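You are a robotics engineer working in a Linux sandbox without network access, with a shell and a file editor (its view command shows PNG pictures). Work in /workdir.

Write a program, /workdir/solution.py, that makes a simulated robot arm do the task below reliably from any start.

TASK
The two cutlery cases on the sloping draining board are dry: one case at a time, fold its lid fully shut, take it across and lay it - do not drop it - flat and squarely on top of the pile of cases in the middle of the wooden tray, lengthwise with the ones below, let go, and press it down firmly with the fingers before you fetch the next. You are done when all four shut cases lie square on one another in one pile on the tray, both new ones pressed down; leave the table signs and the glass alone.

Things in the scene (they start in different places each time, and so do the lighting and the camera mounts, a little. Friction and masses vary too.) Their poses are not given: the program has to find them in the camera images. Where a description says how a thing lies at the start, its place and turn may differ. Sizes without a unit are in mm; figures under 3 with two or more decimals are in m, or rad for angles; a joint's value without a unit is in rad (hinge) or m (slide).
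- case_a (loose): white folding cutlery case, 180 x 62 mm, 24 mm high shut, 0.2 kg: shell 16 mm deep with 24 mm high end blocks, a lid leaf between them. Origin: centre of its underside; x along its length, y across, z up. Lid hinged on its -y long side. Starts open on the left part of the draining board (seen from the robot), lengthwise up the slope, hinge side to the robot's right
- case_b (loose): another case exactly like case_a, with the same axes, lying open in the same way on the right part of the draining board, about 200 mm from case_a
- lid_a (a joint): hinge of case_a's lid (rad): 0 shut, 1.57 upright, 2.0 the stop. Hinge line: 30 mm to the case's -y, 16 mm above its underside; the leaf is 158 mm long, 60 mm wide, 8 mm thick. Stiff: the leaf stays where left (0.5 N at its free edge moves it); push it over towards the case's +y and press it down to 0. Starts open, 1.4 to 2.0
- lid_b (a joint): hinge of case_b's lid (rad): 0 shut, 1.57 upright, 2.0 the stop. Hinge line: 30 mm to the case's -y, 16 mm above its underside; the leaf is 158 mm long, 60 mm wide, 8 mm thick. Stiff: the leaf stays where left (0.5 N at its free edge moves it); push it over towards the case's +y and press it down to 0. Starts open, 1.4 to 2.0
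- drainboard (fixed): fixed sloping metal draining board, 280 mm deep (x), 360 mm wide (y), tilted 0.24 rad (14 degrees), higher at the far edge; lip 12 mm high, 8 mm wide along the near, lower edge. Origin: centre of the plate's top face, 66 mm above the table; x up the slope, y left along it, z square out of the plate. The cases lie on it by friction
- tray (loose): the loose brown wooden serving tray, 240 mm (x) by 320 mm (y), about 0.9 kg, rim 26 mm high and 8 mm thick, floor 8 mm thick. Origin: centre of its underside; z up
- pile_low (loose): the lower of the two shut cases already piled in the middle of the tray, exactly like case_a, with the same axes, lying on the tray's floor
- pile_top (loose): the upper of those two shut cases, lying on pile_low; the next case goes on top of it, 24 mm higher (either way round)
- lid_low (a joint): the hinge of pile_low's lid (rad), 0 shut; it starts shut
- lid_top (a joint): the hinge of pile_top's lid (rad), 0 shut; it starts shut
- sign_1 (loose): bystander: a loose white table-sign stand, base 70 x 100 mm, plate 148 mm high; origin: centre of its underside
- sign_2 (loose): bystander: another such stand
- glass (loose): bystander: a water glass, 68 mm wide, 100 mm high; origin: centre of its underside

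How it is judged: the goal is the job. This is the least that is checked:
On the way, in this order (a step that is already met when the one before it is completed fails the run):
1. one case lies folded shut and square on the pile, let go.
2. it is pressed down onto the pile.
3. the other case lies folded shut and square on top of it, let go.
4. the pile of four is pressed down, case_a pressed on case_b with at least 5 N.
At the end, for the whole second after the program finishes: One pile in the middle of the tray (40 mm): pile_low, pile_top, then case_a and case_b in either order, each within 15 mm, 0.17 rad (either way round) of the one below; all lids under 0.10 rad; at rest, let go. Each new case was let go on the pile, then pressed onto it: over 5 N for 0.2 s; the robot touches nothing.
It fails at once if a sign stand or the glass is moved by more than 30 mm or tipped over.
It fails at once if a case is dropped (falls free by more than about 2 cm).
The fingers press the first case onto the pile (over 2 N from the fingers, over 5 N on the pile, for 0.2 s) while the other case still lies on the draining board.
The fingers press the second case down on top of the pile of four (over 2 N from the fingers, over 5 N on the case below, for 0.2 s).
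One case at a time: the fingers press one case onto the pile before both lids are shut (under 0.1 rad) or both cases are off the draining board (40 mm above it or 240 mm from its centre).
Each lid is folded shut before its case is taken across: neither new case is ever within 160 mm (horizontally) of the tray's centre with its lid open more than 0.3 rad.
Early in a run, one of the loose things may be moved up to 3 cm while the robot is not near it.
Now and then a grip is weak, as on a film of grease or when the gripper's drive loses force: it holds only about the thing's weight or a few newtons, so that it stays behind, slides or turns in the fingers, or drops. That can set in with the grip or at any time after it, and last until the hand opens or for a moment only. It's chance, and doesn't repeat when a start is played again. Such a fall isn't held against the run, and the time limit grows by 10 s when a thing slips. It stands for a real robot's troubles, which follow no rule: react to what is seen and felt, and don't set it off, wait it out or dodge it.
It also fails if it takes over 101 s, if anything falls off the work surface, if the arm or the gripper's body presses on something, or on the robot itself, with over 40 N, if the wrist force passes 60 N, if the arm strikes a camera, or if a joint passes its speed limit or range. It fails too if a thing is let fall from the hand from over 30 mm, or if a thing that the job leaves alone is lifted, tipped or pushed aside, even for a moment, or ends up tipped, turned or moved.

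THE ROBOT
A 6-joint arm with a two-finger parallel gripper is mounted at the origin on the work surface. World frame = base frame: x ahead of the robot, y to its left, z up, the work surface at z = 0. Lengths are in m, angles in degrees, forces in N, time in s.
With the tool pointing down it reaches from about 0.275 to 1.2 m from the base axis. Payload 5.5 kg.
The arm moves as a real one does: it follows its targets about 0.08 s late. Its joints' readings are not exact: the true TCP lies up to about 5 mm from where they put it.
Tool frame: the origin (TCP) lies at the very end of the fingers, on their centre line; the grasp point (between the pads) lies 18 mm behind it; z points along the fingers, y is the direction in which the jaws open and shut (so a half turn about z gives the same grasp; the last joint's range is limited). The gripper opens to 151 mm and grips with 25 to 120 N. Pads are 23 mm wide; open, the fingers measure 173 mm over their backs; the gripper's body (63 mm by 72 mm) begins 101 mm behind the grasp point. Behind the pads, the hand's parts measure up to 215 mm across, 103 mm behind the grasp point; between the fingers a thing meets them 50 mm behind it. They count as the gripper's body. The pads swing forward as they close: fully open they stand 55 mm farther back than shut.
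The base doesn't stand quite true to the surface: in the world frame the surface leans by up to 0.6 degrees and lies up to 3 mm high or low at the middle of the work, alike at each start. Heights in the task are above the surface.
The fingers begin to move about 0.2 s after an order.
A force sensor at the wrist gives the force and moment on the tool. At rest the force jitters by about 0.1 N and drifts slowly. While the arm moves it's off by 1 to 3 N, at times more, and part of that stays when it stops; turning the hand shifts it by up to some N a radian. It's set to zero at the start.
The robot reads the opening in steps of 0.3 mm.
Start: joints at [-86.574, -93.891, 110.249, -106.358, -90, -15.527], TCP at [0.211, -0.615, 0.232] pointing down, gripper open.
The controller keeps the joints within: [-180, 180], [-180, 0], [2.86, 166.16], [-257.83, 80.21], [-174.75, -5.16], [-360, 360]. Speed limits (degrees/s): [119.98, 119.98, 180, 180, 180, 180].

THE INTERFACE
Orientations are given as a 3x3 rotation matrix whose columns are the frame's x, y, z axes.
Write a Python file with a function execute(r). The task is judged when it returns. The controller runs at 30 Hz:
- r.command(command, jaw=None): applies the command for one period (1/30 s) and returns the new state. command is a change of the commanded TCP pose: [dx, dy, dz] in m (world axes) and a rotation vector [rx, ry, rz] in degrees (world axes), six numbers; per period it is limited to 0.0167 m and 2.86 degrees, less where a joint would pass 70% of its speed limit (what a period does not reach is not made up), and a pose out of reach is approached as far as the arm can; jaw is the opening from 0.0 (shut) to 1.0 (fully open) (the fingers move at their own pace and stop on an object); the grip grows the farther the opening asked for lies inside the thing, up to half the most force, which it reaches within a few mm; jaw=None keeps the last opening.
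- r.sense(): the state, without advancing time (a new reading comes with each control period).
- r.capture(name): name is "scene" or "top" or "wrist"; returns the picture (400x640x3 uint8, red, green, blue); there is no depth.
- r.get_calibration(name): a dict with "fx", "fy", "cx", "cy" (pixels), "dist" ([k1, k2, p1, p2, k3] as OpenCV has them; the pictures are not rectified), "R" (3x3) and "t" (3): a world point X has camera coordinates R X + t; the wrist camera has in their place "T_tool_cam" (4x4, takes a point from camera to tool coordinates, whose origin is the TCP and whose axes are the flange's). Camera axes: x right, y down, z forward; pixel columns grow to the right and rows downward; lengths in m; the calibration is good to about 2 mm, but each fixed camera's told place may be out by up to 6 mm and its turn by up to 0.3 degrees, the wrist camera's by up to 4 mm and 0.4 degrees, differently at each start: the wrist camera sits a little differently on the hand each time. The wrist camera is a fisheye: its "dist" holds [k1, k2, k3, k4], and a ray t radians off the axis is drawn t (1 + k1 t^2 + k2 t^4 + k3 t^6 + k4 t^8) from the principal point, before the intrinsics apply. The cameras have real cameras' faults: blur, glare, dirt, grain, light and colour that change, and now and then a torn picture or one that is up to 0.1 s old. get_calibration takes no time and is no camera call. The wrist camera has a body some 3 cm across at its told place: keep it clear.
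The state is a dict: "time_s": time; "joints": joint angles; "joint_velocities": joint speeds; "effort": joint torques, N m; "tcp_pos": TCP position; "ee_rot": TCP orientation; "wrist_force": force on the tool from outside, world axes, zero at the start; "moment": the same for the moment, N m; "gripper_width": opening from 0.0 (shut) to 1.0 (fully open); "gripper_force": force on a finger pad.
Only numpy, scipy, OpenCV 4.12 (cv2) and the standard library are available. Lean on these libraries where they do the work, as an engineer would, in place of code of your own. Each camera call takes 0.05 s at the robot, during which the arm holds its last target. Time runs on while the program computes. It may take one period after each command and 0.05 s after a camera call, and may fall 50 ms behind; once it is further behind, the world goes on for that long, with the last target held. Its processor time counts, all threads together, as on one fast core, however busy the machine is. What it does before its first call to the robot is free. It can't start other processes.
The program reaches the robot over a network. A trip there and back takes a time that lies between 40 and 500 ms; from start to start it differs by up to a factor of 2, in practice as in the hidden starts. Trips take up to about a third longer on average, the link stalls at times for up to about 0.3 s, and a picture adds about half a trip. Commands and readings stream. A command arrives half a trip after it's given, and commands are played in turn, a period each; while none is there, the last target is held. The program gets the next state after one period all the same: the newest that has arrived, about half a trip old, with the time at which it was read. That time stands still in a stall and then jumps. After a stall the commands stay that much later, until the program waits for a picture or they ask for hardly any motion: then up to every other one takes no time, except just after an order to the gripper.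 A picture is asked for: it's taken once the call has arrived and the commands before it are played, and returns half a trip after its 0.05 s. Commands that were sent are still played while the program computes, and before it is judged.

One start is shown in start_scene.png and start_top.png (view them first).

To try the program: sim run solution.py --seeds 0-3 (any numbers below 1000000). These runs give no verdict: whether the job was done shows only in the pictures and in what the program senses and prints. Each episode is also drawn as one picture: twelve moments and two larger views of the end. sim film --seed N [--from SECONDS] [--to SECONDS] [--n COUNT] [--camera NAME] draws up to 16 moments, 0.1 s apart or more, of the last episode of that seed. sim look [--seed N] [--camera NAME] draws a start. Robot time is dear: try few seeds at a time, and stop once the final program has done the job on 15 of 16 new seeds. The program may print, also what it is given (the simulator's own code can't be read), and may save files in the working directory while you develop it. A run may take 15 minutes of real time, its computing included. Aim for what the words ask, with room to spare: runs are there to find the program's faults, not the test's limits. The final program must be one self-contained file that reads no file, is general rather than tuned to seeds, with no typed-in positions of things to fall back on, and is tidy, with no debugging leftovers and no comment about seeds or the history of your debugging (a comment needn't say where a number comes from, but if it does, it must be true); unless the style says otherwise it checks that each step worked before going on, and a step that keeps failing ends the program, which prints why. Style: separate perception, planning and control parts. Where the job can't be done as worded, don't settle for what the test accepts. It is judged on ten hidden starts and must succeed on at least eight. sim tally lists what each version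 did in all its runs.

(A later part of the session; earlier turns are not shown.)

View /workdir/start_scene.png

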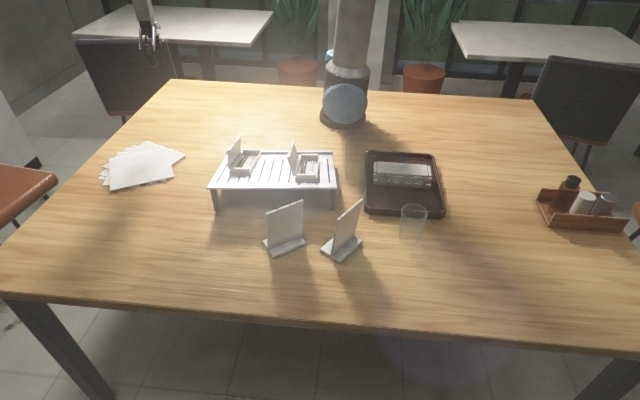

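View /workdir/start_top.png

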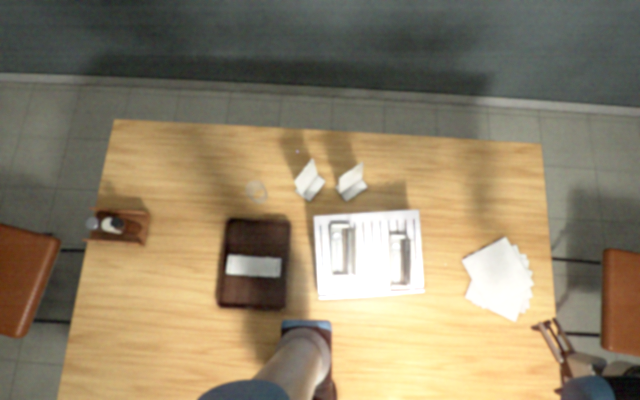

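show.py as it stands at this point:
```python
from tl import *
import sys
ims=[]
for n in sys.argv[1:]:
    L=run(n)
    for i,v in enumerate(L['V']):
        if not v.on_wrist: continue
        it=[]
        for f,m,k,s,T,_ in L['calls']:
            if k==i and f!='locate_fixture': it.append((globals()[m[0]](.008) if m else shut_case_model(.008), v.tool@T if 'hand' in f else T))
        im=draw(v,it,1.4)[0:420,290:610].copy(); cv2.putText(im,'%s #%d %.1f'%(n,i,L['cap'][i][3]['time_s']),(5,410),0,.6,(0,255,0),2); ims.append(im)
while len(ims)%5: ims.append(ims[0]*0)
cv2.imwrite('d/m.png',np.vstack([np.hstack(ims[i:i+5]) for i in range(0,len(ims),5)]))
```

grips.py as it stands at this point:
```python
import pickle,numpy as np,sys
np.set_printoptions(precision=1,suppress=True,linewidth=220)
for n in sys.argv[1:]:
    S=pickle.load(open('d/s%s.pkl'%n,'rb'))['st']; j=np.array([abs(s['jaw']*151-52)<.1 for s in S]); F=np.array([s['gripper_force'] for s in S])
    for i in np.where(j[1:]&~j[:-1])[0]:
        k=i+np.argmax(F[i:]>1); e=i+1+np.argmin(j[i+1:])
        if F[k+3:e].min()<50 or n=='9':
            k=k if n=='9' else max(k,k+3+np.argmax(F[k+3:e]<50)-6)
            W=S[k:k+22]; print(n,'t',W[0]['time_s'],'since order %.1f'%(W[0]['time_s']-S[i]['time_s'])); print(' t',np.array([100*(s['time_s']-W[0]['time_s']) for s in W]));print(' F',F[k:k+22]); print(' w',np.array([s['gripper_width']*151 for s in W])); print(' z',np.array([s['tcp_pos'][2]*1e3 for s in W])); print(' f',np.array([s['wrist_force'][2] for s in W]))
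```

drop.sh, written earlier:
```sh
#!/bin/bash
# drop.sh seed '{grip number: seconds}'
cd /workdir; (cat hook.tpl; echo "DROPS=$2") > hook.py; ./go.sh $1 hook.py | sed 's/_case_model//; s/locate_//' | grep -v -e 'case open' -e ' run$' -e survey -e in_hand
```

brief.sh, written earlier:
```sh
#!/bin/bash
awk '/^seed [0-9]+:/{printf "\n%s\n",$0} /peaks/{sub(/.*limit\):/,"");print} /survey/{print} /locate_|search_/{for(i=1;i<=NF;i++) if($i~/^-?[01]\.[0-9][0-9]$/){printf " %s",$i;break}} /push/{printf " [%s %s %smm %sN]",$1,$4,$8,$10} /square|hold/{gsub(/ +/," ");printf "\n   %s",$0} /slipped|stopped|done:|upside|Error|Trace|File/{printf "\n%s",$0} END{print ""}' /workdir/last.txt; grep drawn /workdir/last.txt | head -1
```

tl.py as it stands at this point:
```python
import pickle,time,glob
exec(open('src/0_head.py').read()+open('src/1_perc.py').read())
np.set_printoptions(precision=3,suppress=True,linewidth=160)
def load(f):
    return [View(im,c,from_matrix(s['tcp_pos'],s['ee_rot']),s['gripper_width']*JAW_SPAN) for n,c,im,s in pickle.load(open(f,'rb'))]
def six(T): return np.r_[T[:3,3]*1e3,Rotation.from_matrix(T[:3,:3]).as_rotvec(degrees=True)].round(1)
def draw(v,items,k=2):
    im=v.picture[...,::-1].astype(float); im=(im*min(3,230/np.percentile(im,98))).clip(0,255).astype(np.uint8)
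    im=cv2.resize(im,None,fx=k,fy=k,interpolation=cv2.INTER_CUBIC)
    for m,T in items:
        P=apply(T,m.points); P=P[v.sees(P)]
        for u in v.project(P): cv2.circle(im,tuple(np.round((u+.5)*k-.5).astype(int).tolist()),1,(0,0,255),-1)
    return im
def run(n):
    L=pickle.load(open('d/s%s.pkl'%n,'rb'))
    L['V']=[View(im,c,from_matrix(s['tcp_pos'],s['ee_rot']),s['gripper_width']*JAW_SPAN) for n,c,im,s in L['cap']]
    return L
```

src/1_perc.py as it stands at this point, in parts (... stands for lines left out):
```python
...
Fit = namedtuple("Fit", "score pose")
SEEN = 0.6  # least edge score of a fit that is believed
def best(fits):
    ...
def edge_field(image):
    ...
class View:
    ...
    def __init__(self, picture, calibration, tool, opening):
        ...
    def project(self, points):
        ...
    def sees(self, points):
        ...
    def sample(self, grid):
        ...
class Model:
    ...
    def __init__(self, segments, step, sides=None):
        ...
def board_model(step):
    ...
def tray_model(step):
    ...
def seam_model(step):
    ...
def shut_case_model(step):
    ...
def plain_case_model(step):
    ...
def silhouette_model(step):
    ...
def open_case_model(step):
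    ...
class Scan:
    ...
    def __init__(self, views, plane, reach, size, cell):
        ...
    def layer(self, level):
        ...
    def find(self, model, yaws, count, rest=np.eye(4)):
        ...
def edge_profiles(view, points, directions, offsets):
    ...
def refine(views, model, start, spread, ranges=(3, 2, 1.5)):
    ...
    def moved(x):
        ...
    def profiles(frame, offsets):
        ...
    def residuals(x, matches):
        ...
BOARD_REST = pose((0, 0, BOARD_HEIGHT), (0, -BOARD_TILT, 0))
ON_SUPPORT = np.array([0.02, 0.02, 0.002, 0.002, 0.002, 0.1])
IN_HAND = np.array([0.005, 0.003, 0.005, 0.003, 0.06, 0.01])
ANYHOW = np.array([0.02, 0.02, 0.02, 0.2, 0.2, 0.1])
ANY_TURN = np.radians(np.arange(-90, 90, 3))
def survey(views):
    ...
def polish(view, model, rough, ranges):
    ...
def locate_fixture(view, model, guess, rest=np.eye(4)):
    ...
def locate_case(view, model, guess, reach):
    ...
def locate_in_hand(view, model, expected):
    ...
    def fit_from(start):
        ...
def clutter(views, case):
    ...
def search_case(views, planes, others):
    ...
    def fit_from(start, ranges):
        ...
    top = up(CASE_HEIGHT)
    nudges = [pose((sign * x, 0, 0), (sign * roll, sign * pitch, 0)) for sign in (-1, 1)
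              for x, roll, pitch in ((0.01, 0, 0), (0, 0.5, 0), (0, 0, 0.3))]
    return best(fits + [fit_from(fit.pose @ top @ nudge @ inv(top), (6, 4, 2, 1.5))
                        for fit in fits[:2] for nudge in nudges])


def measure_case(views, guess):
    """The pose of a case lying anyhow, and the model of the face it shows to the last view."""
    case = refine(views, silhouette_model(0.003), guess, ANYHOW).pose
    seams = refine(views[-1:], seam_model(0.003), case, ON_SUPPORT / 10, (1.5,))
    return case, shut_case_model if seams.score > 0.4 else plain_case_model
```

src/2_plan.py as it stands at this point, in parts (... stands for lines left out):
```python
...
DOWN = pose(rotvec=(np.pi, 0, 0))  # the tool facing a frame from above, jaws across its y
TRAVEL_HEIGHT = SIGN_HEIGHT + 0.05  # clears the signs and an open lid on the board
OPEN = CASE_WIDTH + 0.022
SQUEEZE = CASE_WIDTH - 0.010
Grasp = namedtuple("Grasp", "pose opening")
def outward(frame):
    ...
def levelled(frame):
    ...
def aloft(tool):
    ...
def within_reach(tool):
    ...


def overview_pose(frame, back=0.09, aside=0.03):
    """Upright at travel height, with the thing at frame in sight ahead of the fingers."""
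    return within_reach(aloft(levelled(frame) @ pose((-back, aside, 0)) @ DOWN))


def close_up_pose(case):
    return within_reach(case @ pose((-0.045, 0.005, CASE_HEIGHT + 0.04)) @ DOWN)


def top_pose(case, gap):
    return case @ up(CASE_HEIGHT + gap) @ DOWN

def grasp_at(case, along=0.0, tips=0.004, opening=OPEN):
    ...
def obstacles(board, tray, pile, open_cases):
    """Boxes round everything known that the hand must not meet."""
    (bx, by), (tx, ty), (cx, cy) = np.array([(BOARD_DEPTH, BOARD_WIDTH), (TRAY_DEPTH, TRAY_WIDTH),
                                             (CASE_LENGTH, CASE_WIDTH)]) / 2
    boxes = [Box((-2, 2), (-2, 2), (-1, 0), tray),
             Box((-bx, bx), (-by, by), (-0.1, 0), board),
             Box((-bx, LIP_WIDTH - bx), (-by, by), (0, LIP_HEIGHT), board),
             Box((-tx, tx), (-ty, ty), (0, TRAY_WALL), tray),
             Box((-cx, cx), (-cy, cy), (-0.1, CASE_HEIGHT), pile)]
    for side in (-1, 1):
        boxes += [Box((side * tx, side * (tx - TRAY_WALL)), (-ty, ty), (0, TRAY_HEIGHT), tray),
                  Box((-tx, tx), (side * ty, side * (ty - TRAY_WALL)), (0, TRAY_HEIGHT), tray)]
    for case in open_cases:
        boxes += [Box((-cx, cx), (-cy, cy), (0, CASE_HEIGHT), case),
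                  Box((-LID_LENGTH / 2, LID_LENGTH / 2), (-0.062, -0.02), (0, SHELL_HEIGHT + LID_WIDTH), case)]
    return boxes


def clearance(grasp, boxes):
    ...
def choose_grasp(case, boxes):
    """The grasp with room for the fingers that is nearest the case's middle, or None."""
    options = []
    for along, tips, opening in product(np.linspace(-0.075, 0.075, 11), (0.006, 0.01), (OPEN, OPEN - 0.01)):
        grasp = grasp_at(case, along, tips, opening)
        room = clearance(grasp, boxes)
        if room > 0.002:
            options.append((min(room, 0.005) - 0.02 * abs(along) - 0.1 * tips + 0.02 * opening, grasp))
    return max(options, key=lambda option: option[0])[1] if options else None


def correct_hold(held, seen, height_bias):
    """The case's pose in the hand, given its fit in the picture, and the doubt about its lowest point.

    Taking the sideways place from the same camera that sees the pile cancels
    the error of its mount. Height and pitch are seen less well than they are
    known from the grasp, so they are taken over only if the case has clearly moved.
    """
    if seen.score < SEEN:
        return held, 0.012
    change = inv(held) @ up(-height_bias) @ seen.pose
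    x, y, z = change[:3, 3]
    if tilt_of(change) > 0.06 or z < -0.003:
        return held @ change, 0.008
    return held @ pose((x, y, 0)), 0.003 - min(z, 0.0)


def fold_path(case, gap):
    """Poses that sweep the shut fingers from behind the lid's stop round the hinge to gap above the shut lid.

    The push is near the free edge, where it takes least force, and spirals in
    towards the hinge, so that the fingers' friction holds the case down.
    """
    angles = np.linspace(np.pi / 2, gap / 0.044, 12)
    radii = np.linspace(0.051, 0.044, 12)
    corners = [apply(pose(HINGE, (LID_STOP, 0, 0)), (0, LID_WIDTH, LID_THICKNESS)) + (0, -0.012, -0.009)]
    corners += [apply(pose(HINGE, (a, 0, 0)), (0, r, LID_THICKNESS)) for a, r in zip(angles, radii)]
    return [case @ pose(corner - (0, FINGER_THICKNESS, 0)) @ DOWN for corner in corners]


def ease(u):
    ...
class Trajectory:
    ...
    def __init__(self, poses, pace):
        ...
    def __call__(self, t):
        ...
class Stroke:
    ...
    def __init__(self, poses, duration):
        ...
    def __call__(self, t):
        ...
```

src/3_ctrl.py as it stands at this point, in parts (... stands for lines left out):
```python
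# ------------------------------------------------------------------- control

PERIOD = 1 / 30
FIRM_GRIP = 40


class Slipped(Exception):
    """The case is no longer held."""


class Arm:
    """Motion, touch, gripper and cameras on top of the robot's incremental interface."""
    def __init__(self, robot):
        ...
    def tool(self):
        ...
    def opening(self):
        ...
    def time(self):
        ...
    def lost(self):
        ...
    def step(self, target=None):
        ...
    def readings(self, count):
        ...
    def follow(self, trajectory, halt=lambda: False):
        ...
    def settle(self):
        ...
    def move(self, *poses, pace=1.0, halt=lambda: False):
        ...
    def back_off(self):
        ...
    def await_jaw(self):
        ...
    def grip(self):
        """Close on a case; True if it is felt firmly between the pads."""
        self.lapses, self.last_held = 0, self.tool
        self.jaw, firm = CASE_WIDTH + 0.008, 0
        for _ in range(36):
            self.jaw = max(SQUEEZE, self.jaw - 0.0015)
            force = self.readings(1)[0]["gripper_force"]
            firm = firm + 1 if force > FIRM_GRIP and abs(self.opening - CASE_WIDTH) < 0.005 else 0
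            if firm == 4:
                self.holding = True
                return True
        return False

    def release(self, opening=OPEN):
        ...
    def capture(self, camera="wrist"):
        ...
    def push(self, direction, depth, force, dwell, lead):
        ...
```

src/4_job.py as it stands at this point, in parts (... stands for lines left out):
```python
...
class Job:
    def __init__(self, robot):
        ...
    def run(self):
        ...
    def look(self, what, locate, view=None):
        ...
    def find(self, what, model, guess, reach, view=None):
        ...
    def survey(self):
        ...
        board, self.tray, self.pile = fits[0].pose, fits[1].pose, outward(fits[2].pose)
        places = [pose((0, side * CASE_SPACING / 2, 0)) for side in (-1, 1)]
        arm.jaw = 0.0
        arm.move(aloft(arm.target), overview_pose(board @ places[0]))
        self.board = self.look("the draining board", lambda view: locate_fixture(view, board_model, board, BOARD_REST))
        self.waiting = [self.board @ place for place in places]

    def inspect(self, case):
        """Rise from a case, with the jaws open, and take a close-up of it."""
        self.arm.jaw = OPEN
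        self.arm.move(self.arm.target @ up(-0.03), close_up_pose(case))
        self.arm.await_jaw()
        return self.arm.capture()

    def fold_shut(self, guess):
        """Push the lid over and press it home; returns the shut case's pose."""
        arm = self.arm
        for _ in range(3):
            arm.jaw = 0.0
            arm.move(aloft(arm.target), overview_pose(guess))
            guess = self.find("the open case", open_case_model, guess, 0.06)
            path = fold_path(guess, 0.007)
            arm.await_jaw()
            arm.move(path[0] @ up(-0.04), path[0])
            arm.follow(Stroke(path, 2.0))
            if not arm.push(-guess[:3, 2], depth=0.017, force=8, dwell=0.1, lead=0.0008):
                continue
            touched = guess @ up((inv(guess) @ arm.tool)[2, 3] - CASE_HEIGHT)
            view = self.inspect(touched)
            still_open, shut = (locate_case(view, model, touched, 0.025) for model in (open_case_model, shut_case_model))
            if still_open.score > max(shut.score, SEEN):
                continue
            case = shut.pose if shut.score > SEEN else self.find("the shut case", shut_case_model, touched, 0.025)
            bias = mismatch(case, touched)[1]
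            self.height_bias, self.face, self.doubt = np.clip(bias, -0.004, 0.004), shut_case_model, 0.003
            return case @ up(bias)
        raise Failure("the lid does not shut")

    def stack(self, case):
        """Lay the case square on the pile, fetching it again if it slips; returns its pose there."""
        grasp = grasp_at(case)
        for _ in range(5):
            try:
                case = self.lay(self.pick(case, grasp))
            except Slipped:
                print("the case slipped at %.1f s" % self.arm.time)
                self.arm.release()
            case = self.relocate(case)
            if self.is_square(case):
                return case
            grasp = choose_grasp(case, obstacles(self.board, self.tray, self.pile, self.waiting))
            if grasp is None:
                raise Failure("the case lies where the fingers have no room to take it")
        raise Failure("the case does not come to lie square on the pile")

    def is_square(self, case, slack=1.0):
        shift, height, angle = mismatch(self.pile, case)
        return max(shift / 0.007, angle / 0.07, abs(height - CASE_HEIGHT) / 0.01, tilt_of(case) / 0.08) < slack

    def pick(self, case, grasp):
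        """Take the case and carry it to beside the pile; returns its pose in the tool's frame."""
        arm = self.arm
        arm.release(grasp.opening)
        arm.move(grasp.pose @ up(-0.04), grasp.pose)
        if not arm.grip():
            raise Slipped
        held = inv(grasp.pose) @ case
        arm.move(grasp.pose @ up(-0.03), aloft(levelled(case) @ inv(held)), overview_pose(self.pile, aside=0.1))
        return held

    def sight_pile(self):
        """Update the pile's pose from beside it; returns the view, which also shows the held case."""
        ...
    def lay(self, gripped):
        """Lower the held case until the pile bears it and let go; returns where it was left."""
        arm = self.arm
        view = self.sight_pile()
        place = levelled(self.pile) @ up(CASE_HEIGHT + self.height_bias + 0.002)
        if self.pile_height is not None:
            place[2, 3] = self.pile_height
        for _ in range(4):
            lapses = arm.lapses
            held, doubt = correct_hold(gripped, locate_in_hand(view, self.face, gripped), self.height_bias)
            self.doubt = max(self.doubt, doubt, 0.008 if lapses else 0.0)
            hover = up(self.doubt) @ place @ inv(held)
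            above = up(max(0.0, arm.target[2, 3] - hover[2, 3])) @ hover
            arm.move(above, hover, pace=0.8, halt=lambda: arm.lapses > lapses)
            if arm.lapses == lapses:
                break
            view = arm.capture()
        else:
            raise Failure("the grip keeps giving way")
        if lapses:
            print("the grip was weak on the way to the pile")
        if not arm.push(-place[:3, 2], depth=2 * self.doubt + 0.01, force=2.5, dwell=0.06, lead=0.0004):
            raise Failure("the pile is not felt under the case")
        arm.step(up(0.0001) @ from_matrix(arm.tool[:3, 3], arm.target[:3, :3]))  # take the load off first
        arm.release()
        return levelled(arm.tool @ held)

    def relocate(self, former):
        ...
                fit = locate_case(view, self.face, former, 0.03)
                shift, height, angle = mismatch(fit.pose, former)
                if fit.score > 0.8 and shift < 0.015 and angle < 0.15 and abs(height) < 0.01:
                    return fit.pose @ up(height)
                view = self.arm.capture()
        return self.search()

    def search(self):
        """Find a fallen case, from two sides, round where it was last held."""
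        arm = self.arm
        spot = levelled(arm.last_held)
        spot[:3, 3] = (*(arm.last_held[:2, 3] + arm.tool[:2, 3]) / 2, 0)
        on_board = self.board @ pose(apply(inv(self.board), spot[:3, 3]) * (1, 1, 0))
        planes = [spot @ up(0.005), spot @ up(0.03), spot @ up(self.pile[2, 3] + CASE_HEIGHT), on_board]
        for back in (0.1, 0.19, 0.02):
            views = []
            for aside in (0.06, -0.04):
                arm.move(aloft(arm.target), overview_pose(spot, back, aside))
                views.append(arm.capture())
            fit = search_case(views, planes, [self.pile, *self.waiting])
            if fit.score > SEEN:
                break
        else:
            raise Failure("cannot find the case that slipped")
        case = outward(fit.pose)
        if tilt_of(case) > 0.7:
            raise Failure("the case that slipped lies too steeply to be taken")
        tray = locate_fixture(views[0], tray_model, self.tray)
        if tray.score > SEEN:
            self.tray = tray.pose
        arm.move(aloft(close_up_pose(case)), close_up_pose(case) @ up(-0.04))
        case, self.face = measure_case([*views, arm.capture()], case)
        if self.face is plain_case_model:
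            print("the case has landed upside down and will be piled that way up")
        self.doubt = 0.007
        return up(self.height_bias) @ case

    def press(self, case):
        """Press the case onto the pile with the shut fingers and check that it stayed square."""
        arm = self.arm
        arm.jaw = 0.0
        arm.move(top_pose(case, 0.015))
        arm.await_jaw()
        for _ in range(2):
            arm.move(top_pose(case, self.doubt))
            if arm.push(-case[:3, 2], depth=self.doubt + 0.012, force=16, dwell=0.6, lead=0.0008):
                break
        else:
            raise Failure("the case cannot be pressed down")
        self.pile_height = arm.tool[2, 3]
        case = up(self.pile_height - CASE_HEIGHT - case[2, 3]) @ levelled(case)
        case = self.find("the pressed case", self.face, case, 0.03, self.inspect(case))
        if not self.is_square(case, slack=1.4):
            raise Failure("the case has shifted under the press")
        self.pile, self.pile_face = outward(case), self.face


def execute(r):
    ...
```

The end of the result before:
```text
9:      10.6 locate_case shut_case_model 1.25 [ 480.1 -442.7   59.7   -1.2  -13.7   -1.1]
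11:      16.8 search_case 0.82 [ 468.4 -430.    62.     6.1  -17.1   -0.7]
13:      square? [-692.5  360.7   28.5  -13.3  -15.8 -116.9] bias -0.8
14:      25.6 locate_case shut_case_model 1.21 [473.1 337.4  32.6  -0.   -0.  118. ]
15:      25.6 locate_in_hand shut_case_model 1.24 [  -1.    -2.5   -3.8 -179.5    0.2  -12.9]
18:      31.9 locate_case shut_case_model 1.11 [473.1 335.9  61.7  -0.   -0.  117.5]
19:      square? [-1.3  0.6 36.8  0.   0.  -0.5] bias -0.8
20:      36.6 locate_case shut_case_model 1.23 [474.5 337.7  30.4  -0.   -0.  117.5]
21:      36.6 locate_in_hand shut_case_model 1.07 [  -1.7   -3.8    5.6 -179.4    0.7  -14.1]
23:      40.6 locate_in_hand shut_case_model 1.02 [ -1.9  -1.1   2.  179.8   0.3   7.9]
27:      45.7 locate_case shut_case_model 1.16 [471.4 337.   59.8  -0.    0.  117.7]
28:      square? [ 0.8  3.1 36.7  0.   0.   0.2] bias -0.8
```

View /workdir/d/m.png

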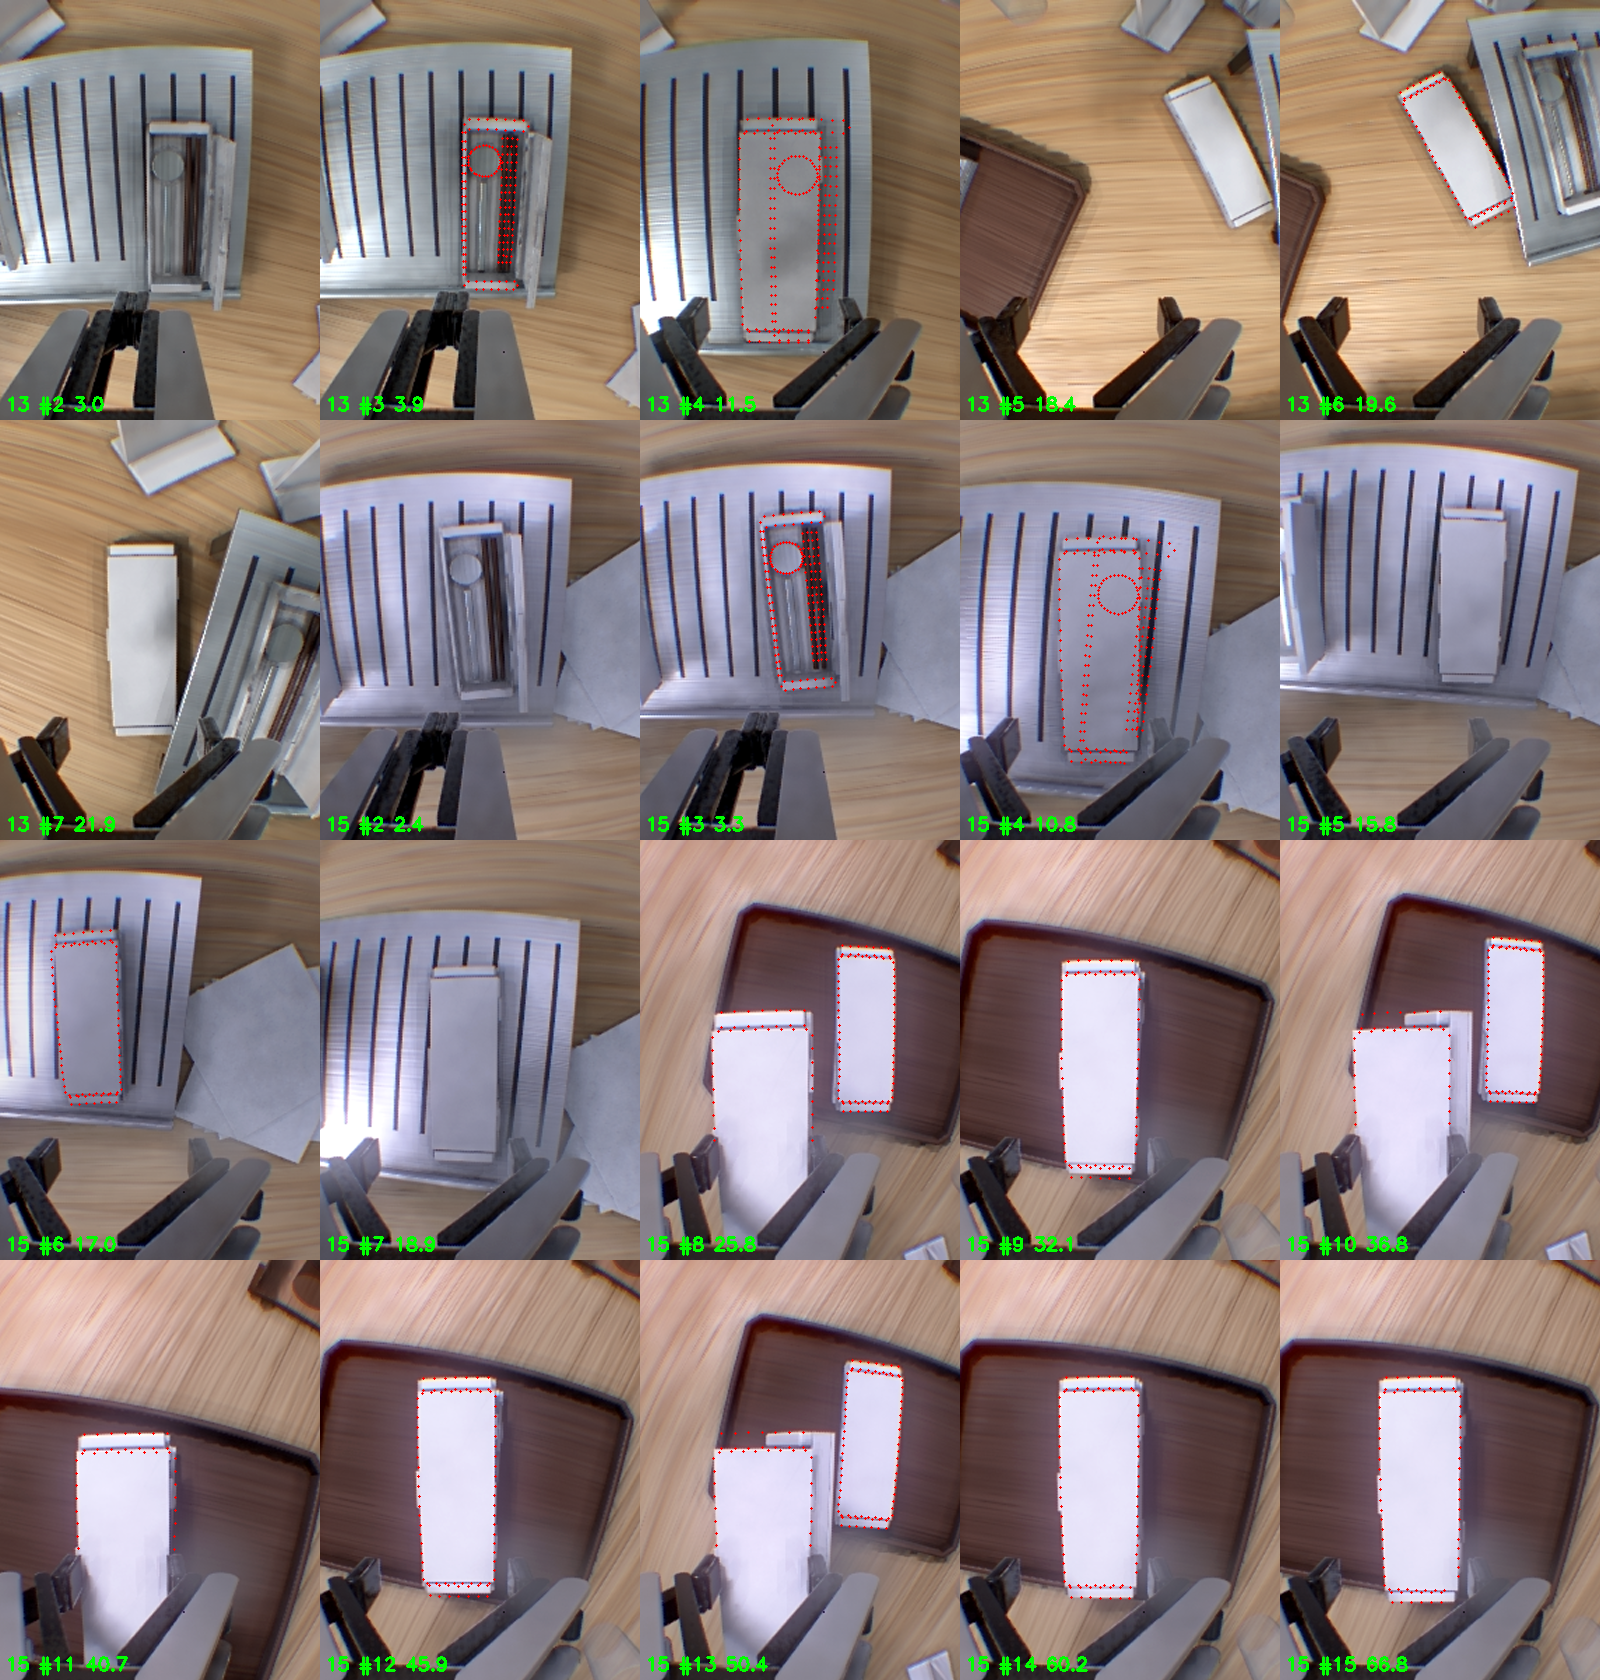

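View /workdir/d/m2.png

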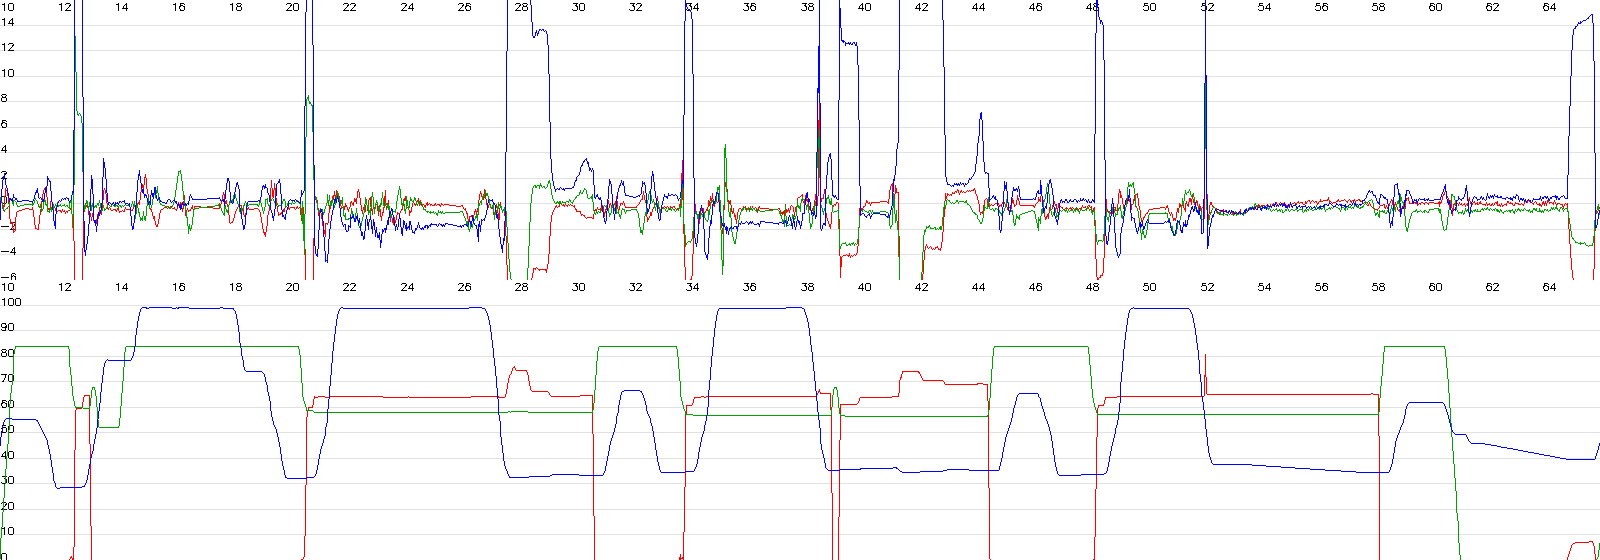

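```bash
cd /workdir; python3 - <<'E'
s=open('src/1_perc.py').read()
a=s.index("def measure_case")
s=s[:a]+'''def measure_case(views, guess, supports):
    """A fallen case from views along its length: its pose, the model of its upper face, and whether it lies flat."""
    top = up(CASE_HEIGHT)
    starts = [guess @ top @ pose((0, 0, z), (0, pitch, 0)) @ inv(top) for z in (-0.006, 0.006) for pitch in (-0.08, 0, 0.08)]
    spread = ANYHOW * (1, 1, 1, 0.03, 1, 1)  # these views say little about roll
    for face in (shut_case_model, plain_case_model):
        case = best(refine(views, face(0.003), start, spread, (5, 3, 2, 1.5)) for start in starts).pose
        if refine(views, seam_model(0.003), case, ON_SUPPORT / 10, (1.5,)).score > 0.6:
            break
    for support in supports:
        rel = inv(support) @ case
        if abs(rel[2, 3]) < 0.006 and abs(rel[2, 0]) < 0.04:
            x, y, z = (rel @ top)[:3, 3]
            flat = support @ pose((x, y, z - CASE_HEIGHT), (0, 0, yaw_of(rel)))
            return refine(views, face(0.003), flat, ON_SUPPORT).pose, face, True
    return case, face, False


'''
open('src/1_perc.py','w').write(s)

s=open('src/2_plan.py').read()
s=s.replace('''def close_up_pose(case):
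    return within_reach(case @ pose((-0.045, 0.005, CASE_HEIGHT + 0.04)) @ DOWN)''','''def close_up_pose(case, back=0.045, gap=0.04):
    return within_reach(case @ pose((-back, 0.005, CASE_HEIGHT + gap)) @ DOWN)''')
s=s.replace("(-1, 0), tray)","(-1, -0.004), tray)").replace("(-0.1, 0), board)","(-0.1, -0.003), board)").replace("(0, TRAY_WALL), tray)","(0, TRAY_WALL - 0.003), tray)")
s=s.replace('"""Boxes round everything known that the hand must not meet."""','"""Boxes round what the hand must not meet; floors are set a little low, as the case shows their height better."""')
s=s.replace("(0.006, 0.01), (OPEN","(0.0045, 0.008), (OPEN")
a=s.index("    Taking the sideways"); b=s.index("def fold_path")
s=s[:a]+'''    Taking the sideways place from the same camera that sees the pile cancels
    the error of its mount. Height and pitch are seen less well: a case that
    looks lower only adds to the doubt, and only a clear pitch is taken over.
    """
    if seen.score < SEEN:
        return held, 0.015
    change = inv(held) @ up(-height_bias) @ seen.pose
    sunk, change[2, 3] = max(0.0, -change[2, 3]), 0.0
    if tilt_of(change) > 0.06:
        return held @ change, 0.015 + sunk
    return held @ pose(change[:3, 3]), 0.003 + 1.3 * sunk


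'''+s[b:]
open('src/2_plan.py','w').write(s)

s=open('src/3_ctrl.py').read()
s=s.replace("FIRM_GRIP = 40\n","FIRM_GRIP = 40\nON_SHELL = (0.0586, 0.066)  # openings of a good grip: the pads give 2 mm, and the lid alone is 2 mm narrower\n")
s=s.replace("abs(self.opening - CASE_WIDTH) < 0.005","ON_SHELL[0] < self.opening < ON_SHELL[1]")
open('src/3_ctrl.py','w').write(s)

s=open('src/4_job.py').read()
a=s.index("    def inspect"); b=s.index("    def is_square")
s=s[:a]+'''    def inspect(self, case):
        """Rise from a case, with the jaws open, and take a close-up of it."""
        self.arm.jaw = OPEN
        self.arm.move(self.arm.target @ up(-0.03), close_up_pose(case))
        self.arm.await_jaw()
        return self.arm.capture()

    def fold_shut(self, guess):
        """Push the lid over and press it home; returns the shut case's pose."""
        arm = self.arm
        self.face = shut_case_model
        for _ in range(3):
            arm.jaw = 0.0
            arm.move(aloft(arm.target), overview_pose(guess))
            guess = self.find("the open case", open_case_model, guess, 0.06)
            path = fold_path(guess, 0.007)
            arm.await_jaw()
            arm.move(path[0] @ up(-0.04), path[0])
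            arm.follow(Stroke(path, 2.0))
            case = self.seat_lid(guess)
            if case is not None:
                return case
        raise Failure("the lid does not shut")

    def seat_lid(self, guess):
        """Press the lid home from just above it, which also gives its height; None if it is not shut then."""
        arm = self.arm
        if not arm.push(-guess[:3, 2], depth=0.017, force=8, dwell=0.1, lead=0.0008):
            return None
        touched = guess @ up(mismatch(guess, arm.tool)[1] - CASE_HEIGHT)
        view = self.inspect(touched)
        still_open, shut = (locate_case(view, model, touched, 0.025) for model in (open_case_model, self.face))
        if still_open.score > max(shut.score, SEEN):
            return None
        case = shut.pose if shut.score > SEEN else self.find("the shut case", self.face, touched, 0.025)
        bias = mismatch(case, touched)[1]
        self.height_bias, self.doubt = np.clip(bias, -0.004, 0.004), 0.003
        return case @ up(bias)

    def stack(self, case):
        """Lay the case square on the pile, fetching it again if it slips; returns its pose there."""
        grasp = grasp_at(case)
        for _ in range(5):
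            try:
                case = self.lay(self.pick(case, grasp))
                case = self.confirm(case, self.inspect(case))
            except Slipped:
                print("the case slipped at %.1f s" % self.arm.time)
                case = self.after_slip(case)
            if case is None:
                case = self.search()
            if self.is_square(case):
                return case
            lift = up(self.height_bias)
            grasp = choose_grasp(case, obstacles(lift @ self.board, lift @ self.tray, self.pile, self.waiting))
            if grasp is None:
                raise Failure("the case lies where the fingers have no room to take it")
        raise Failure("the case does not come to lie square on the pile")

'''+s[b:]
a=s.index("        if not arm.push(-place"); b=s.index("    def search(")
s=s[:a]+'''        lead = 0.0004 if self.doubt < 0.01 else 0.001
        if not arm.push(-place[:3, 2], depth=2 * self.doubt + 0.01, force=2.5, dwell=0.06, lead=lead):
            raise Failure("the pile is not felt under the case")
        arm.step(up(0.0001) @ from_matrix(arm.tool[:3, 3], arm.target[:3, :3]))  # take the load off first
        arm.release()
        self.doubt = 0.003
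        return place @ up(np.clip(mismatch(place, arm.tool @ held)[1], -0.002, 0.002))

    def confirm(self, expected, view):
        """The case, if it clearly lies near the expected pose and on the same support; else None."""
        for _ in range(2):
            fit = locate_case(view or self.arm.capture(), self.face, expected, 0.03)
            shift, height, angle = mismatch(fit.pose, expected)
            if fit.score > 0.85 and shift < 0.025 and angle < 0.2 and abs(height - self.height_bias) < 0.009:
                return fit.pose @ up(height)
            view = None
        return None

    def after_slip(self, former):
        """The case, if it stayed behind or fell back to where it lay; else None."""
        arm = self.arm
        arm.release()
        if norm(arm.tool[:2, 3] - former[:2, 3]) > 0.08:
            return None
        arm.move(arm.target @ up(-0.03), close_up_pose(former, gap=0.06))
        case = self.confirm(former, arm.capture())
        on_board = case is not None and abs(mismatch(self.board, case)[1]) < 0.01 and tilt_of(inv(self.board) @ case) < 0.03
        return self.shut_again(case) if on_board else None

    def shut_again(self, case):
        """Press the lid of a case that slipped, as that may have lifted it."""
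        arm = self.arm
        arm.jaw = 0.0
        arm.move(top_pose(case, 0.05))
        arm.await_jaw()
        arm.move(top_pose(case, 0.008), pace=0.6)
        case = self.seat_lid(case)
        if case is None:
            raise Failure("the lid of the case that slipped does not shut")
        return case

'''+s[b:]
a=s.index("        arm.move(aloft(close_up_pose(case))"); b=s.index("    def press(")
s=s[:a]+'''        views = []
        for path in ([aloft(close_up_pose(case, 0.11, 0.1)), close_up_pose(case, 0.11, 0.1)], [close_up_pose(case, 0.02, 0.1)]):
            arm.move(*path)
            views.append(arm.capture())
        case, self.face, flat = measure_case(views, case, [self.board, self.tray, self.tray @ up(TRAY_WALL)])
        if self.face is plain_case_model:
            print("the case has landed upside down and will be piled that way up")
        case, self.doubt = up(self.height_bias) @ case, 0.008
        return self.shut_again(case) if flat else case

'''+s[b:]
# lengthwise views stay at travel height, clear of signs and open lids
s=s.replace('''        for path in ([aloft(close_up_pose(case, 0.11, 0.1)), close_up_pose(case, 0.11, 0.1)], [close_up_pose(case, 0.02, 0.1)]):
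            arm.move(*path)
''','''        for tool in (aloft(close_up_pose(case, 0.14, 0.1)), close_up_pose(case, 0.02, 0.08)):
            arm.move(aloft(tool), tool)
''')
open('src/4_job.py','w').write(s)
E
cat >> dbg.py <<'E'
_mc=measure_case
def measure_case(v,g,s): o=_mc(v,g,s); print('  hold-measure',six(g),'->',six(o[0]),o[1].__name__,o[2]); return o
E
for a in "13 {1:1.75,3:4.4}" "15 {1:0.4,3:0.9}"; do ./drop.sh $a >/dev/null; ./brief.sh; done
```

```text

seed 13: ran (73.94 s, 2.91 s of it while the program computed)
 {'wrist_N': 25.83, 'joint_speed': 0.61}
      survey [(0.81, [570.0, -180.0, 11.9]), (0.91, [474.0, 390.0, -27.0]), (0.74, [486.6, 397.1, -27.0])]
 1.36 1.10 [7.6 True 9.0mm 16.7N] 0.52 1.30
    the case slipped at 16.6 s 1.12 1.12
    hold-measure [444.4 -0.5 37.4 -11.4 -22.6 -34. ] -> [442.2 -1.8 37.1 -10.3 -19.2 -34.3] shut_case_model False
    square? [ 141.6 -375.5 4.2 -5.5 -20.7 -7.6] bias -0.9 1.27 1.04
    hold [-2.7 -2.8 0.8 0. 0. -0.7] doubt 3.0 [32.5 True 5.4mm 1.7N] 1.28
    square? [ 0.8 0.4 27.1 0. -0. -1.6] bias -0.9 [39.9 True 9.1mm 15.1N] 1.26
    square? [ 0.8 0.5 24.1 0. -0. -1.7] bias -0.9 1.02 [51.5 True 8.9mm 21.1N] 0.56 1.17 1.27 1.38
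    hold [-0.7 -2.4 -0. 0. 0.6 -0.2] doubt 3.1 1.32
    hold [-2.8 -2.6 -0.8 -0. 5.1 -0.2] doubt 15.8
    the grip was weak on the way to the pile [64.1 True 2.1mm 2.2N] 1.23
    square? [ 2.3 0.3 22.8 0. 0. -0. ] bias -2.6 [69.0 True 4.9mm 13.2N] 1.25
    square? [ 2.4 0.3 24.4 0. -0. -0.1] bias -2.6
    done: both cases are shut, laid square on the pile and pressed down
seed 13 drawn, picture: /workdir/pics/film_31_13.png

seed 15: ran (82.07 s, 3.03 s of it while the program computed)
 {'wrist_N': 33.61, 'joint_speed': 0.57}
      survey [(0.67, [504.0, -354.0, -6.0]), (0.94, [474.0, 342.0, -75.0]), (0.7, [475.8, 350.8, -63.0])]
 1.28 1.19 [7.2 True 8.9mm 16.8N] 0.52 1.25
    the case slipped at 14.0 s 1.20 [17.7 True 7.9mm 15.3N] 0.46 1.20
    square? [-696.7 363.4 23.9 -14.8 -7.3 -117.2] bias -1.1 1.21 1.48
    hold [-1.5 3.7 -3.8 -0. 1.2 0.1] doubt 8.0
    the grip was weak on the way to the pile [30.1 True 4.2mm 5.8N] 1.32
    square? [-0.2 0.7 26.9 0. -0. -0.1] bias -1.1 [36.3 True 7.7mm 15.1N] 1.40
    square? [-0.2 0.7 25.1 0. -0. -0. ] bias -1.1 1.05 [47.7 True 10.5mm 17.5N] 0.53 1.17
    the case slipped at 55.3 s 1.22 1.22 0.84 1.07
    hold-measure [ 480.5 -231.1 58.7 7.5 -14.9 15.5] -> [ 480.2 -230.9 54.9 6.6 -9.3 16.1] shut_case_model False
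    square? [-505.2 259.2 -4.2 -5.2 -11.9 -101.4] bias -1.3 1.25 0.96
    hold [ 0.8 1.1 2.4 0. -5.8 -1.5] doubt 15.0 [71.8 True 6.6mm 1.9N] 1.38
    square? [ 0.7 -0.7 23. 0. 0. 0.2] bias -1.3 [77.3 True 4.9mm 13.8N] 1.38
    square? [ 0.8 -0.8 24.2 0. -0. 0.2] bias -1.3
    done: both cases are shut, laid square on the pile and pressed down
seed 15 drawn, picture: /workdir/pics/film_32_15.png
```

```bash
cd /workdir; cp d/s15.pkl d/s15y.pkl; cp d/s13.pkl d/s13y.pkl; sed -n '/55.3/,/square/p' last.txt; grep board_m last.txt; grep -B3 'slipped at 55' last.txt; python3 show.py 15;  python3 -c "
import cv2; a=cv2.imread('d/m.png'); cv2.imwrite('d/m.png',a[840:1680])"; python3 grips.py 15 | grep -v '^ [tf]'
```

View /workdir/d/m.png

```text
    the case slipped at 55.3 s
      57.1 locate_case shut_case_model 1.22 [ 481.7 -235.5   57.3   -3.   -13.5   14.2]
      57.1 locate_case shut_case_model 1.22 [ 481.7 -235.5   57.3   -3.   -13.5   14.2]
      60.1 search_case 0.84 [ 480.5 -231.1   58.7    7.5  -14.9   15.5]
      60.1 locate_fixture tray_model 1.07 [464.5 354.3  -2.3   0.    0.  -75.7]
      hold-measure [ 480.5 -231.1   58.7    7.5  -14.9   15.5] -> [ 480.2 -230.9   54.9    6.6   -9.3   16.1] shut_case_model False
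      square? [-505.2  259.2   -4.2   -5.2  -11.9 -101.4] bias -1.3
      69.6 locate_case shut_case_model 1.25 [472.1 336.8  55.3   0.   -0.  118.1]
      69.6 locate_in_hand shut_case_model 0.96 [  45.8   -1.1   -2.1 -179.8   -2.4    9. ]
      hold [ 0.8  1.1  2.4  0.  -5.8 -1.5] doubt 15.0
      71.8 push () True took 1.6 went 6.6 peak 1.9 end 1.8
      75.7 locate_case shut_case_model 1.38 [472.9 337.8  81.8   0.    0.  118.1]
      square? [ 0.7 -0.7 23.   0.   0.   0.2] bias -1.3
      2.2 locate_fixture board_model 1.28 [ 493.7 -352.1   63.1   -0.6  -13.7   -6.3]
      47.7 push () True took 3.1 went 10.5 peak 17.5 end 17.5
      51.7 locate_case open_case_model 0.53 [ 496.6 -265.7   58.9   -0.6  -13.7   -6. ]
      51.7 locate_case shut_case_model 1.17 [ 497.7 -243.7   60.    -1.1  -13.7   -1.6]
    the case slipped at 55.3 s
15 t 13.2167 since order 0.0
 F [64.5 64.5 26.5  0.   0.   0.   0.   0.   0.   0.   0.   0.   0.   0.   0.   0.   0.   0.   0.   0.   0.   0. ]
 w [59.6 59.6 61.2 65.9 67.4 67.9 67.9 67.9 67.9 67.4 61.7 57.6 52.6 52.1 52.1 52.1 52.1 52.1 52.1 52.1 52.1 52.1]
 z [ 74.   78.1  81.6  84.4  85.7  88.8  91.9  95.9 101.  107.  115.6 121.1 130.6 136.3 143.8 152.6 159.1 164.3 167.2 170.  170.9 171. ]
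15 t 22.7917 since order 0.0
 F [ 1.2  1.2  0.  14.  34.6 57.6 59.3 59.4 59.4 59.5 59.5 59.5 60.  62.1 64.5 64.5 64.5 64.5 64.5 64.5 64.5 31.5]
 w [71.1 66.9 63.  61.5 60.9 59.9 59.9 59.9 59.9 59.9 59.9 59.9 59.9 59.6 59.6 59.6 59.6 59.6 59.6 59.6 59.6 60.9]
 z [54.1 54.2 54.2 54.2 54.4 54.6 54.7 54.7 54.7 54.7 54.7 54.7 54.8 54.9 55.4 56.7 59.2 61.8 66.9 70.3 75.5 78.2]
15 t 54.65 since order 0.0
 F [64.5 64.5 64.5 64.5  1.5  0.   0.   0.   0.   0.   0.   0.   0.   0.   0.   0.   0.   0.   0.   0.   0.   0. ]
 w [59.6 59.6 59.6 59.6 62.2 67.4 67.9 67.9 67.9 67.9 64.3 59.1 55.  52.4 52.1 52.1 52.1 52.1 52.1 52.1 52.1 52.1]
 z [158.3 167.  174.9 181.7 186.1 191.8 194.3 196.5 197.7 198.2 198.2 198.2 198.1 198.  198.  198.  198.  198.  198.  198.  198.  198. ]
```

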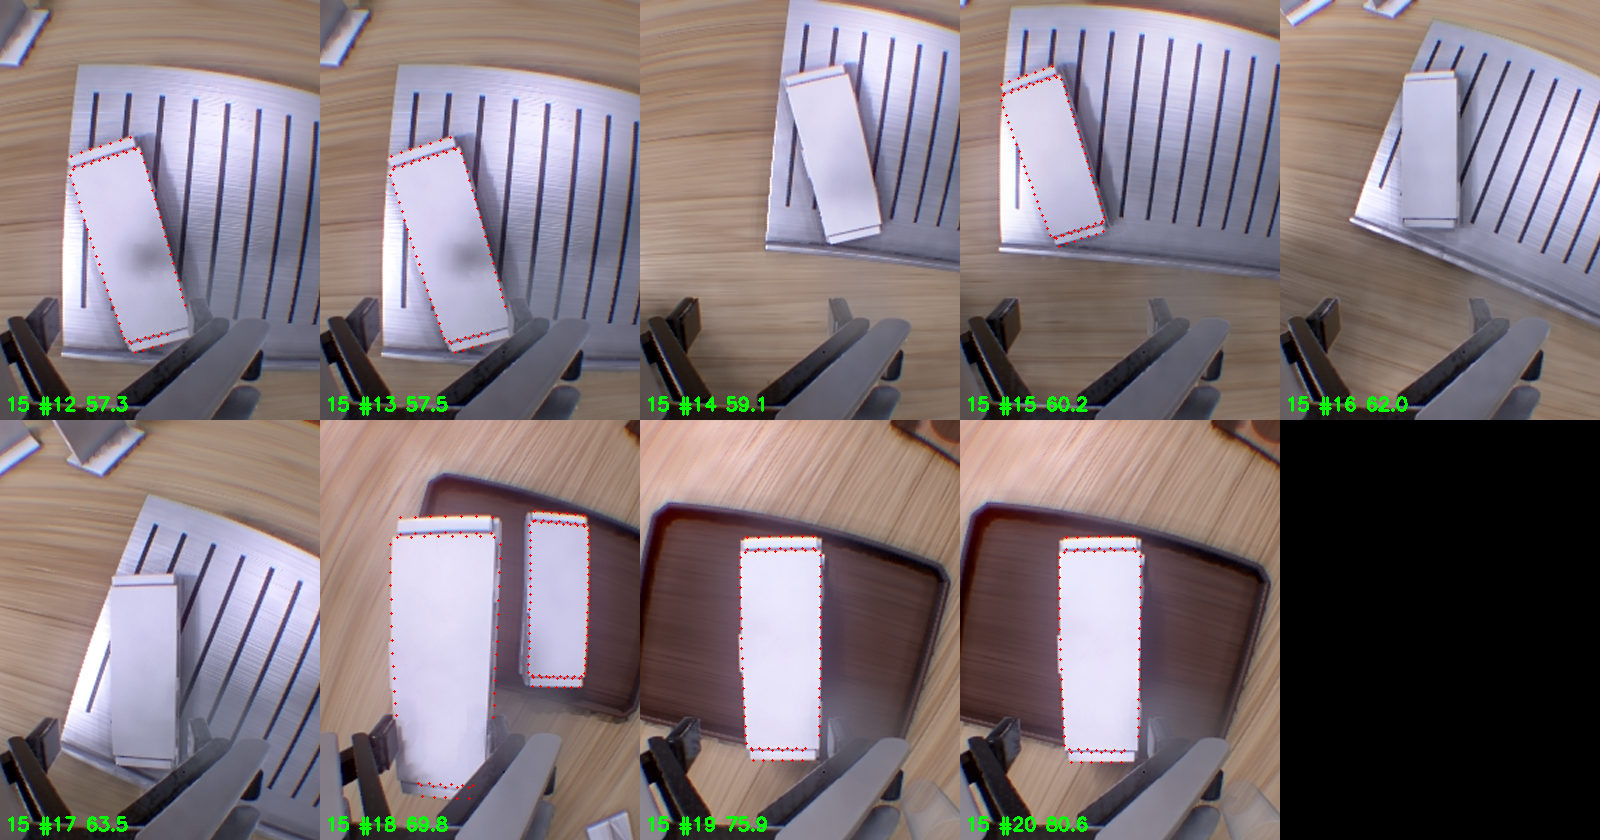

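```bash
cd /workdir; python3 - <<'E'
s=open('src/1_perc.py').read()
a=s.index("def measure_case")
s=s[:a]+'''def measure_case(views, guess, supports):
    """A fallen case: its pose, the model of its upper face, and whether it lies flat on one of the supports."""
    top = up(CASE_HEIGHT)
    resting = []
    for support in supports:
        rel = inv(support) @ guess @ top
        if abs(rel[2, 3] - CASE_HEIGHT) < 0.012:
            resting.append(support @ pose(rel[:3, 3], (0, 0, yaw_of(rel))) @ inv(top))
    rough = best(refine(views[-1:], shut_case_model(0.003), start, ON_SUPPORT, (5, 3, 1.5)) for start in [guess, *resting])
    upright = refine(views[-1:], seam_model(0.003), rough.pose, ON_SUPPORT / 10, (1.5,)).score > 0.75
    model = (shut_case_model if upright else silhouette_model)(0.003)
    flat = [refine(views, model, start, ON_SUPPORT) for start in resting]
    leaning = best(refine(views, model, start, ANYHOW, (2, 1.5, 1)) for start in [guess] + [fit.pose for fit in flat])
    fit = best([leaning] + [Fit(fit.score + 0.05, fit.pose) for fit in flat])
    DBG
    return fit.pose, shut_case_model if upright else plain_case_model, fit is not leaning


'''
open('src/1_perc.py','w').write(s.replace("    DBG\n","    print('   seam %.2f'%refine(views[-1:], seam_model(0.003), rough.pose, ON_SUPPORT / 10, (1.5,)).score,'%.2f'%refine(views[-1:], seam_model(0.003), guess, ON_SUPPORT , (3,1.5,)).score,'lean %.2f'%leaning.score,six(leaning.pose),[(round(f.score,2),six(f.pose)) for f in flat[:1]]) # DBG\n"))
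E
cat > t7.py <<'E'
from tl import *
for n in '6x 7x 12x 13x 15x 13y 15y'.split():
    L=run(n); V=L['V']; C=L['calls']; board=C[0][4]; pile=survey(V[:2])[2].pose
    for c,c2 in zip(C,C[1:]):
        if c[0]!='search_case' or c2[0]!='locate_fixture': continue
        k=c[2]; g=c[4]; tray=c2[4]
        if n in('6x','7x'): g=best(refine(V[k-1:k+1],silhouette_model(.005),g@pose((x,0,0)),ANYHOW,(10,6,3,2,1.5)) for x in (-.01,0,.01)).pose
        print(n,k,six(g)); t=time.time()
        o=measure_case(V[k-1:k+2+('y' in n)],g,[board,tray,tray@up(.008)]); print('   =>',six(o[0]),o[1].__name__,o[2],round(time.time()-t,2))
E
python3 t7.py
```

```text
6x 10 [523.2 460.8  24.8   2.9   6.7 -15.6]
   seam 0.02 0.04 lean 1.53 [523.7 460.6  25.4   2.9   6.1 -15.7] []
   => [523.7 460.6  25.4   2.9   6.1 -15.7] plain_case_model False 0.03
6x 18 [ 618.3 -201.5   63.2   -4.4  -14.1  -18.1]
   seam 1.09 1.05 lean 1.14 [ 618.4 -200.6   63.1   -1.   -15.1  -17.6] [(np.float64(1.12), array([ 618.1, -201.6,   62.5,   -3.5,  -13.4,  -17.8]))]
   => [ 618.1 -201.6   62.5   -3.5  -13.4  -17.8] shut_case_model True 0.08
7x 6 [364.1 178.6  14.5  15.8   0.8  81.9]
   seam 0.81 1.02 lean 1.23 [368.1 178.3  13.8   5.7  -7.8  81.4] [(np.float64(0.96), array([367.3, 175.6,  15.1,   0.1,  -0. ,  81.7]))]
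   => [368.1 178.3  13.8   5.7  -7.8  81.4] shut_case_model False 0.13
12x 6 [ 494.7 -296.1   58.5    4.   -10.1   -9.3]
   seam 1.04 1.05 lean 1.16 [ 494.8 -296.9   59.4    1.8  -10.2   -9.5] [(np.float64(1.08), array([ 495.4, -297. ,   60.9,    2. ,  -13.5,   -9.7]))]
   => [ 494.8 -296.9   59.4    1.8  -10.2   -9.5] shut_case_model False 0.08
12x 14 [435.2 144.1  15.2  10.5  -4.1  55.5]
   seam 1.00 0.88 lean 1.17 [435.9 143.9  15.8  10.4  -5.1  55.4] [(np.float64(0.84), array([436.5, 140.2,  15.4,   0.1,  -0. ,  55.4]))]
   => [435.9 143.9  15.8  10.4  -5.1  55.4] shut_case_model False 0.11
13x 6 [528.9  29.4   5.7  -4.4   2.2  25.3]
   seam 0.89 0.71 lean 1.07 [531.1  30.5   3.3  -1.6  -0.5  25.7] [(np.float64(1.06), array([530.5,  30.9,   3.3,   0. ,   0. ,  25.6]))]
   => [530.5  30.9   3.3   0.    0.   25.6] shut_case_model True 0.17
15x 6 [ 468.4 -430.    62.     6.1  -17.1   -0.7]
   seam 1.11 1.04 lean 1.09 [ 468.9 -433.1   58.8   -0.7  -13.9   -1.7] [(np.float64(1.01), array([ 468.2, -433.1,   59.9,   -1.1,  -13.7,   -1.8]))]
   => [ 468.9 -433.1   58.8   -0.7  -13.9   -1.7] shut_case_model False 0.12
13y 6 [444.4  -0.5  37.4 -11.4 -22.6 -34. ]
   seam 1.06 0.81 lean 1.12 [444.   -1.2  36.1  -9.9 -23.  -33.8] [(np.float64(0.67), array([442.9,   6.3,  36.1,   6.7, -12.2, -31.6]))]
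   => [444.   -1.2  36.1  -9.9 -23.  -33.8] shut_case_model False 0.15
15y 15 [ 480.5 -231.1   58.7    7.5  -14.9   15.5]
   seam 1.00 0.95 lean 1.03 [ 481.2 -234.8   56.6   -2.4  -13.3   14.4] [(np.float64(1.02), array([ 481.2, -235. ,   56.7,   -3. ,  -13.4,   14.4]))]
   => [ 481.2 -235.    56.7   -3.   -13.4   14.4] shut_case_model True 0.17
```

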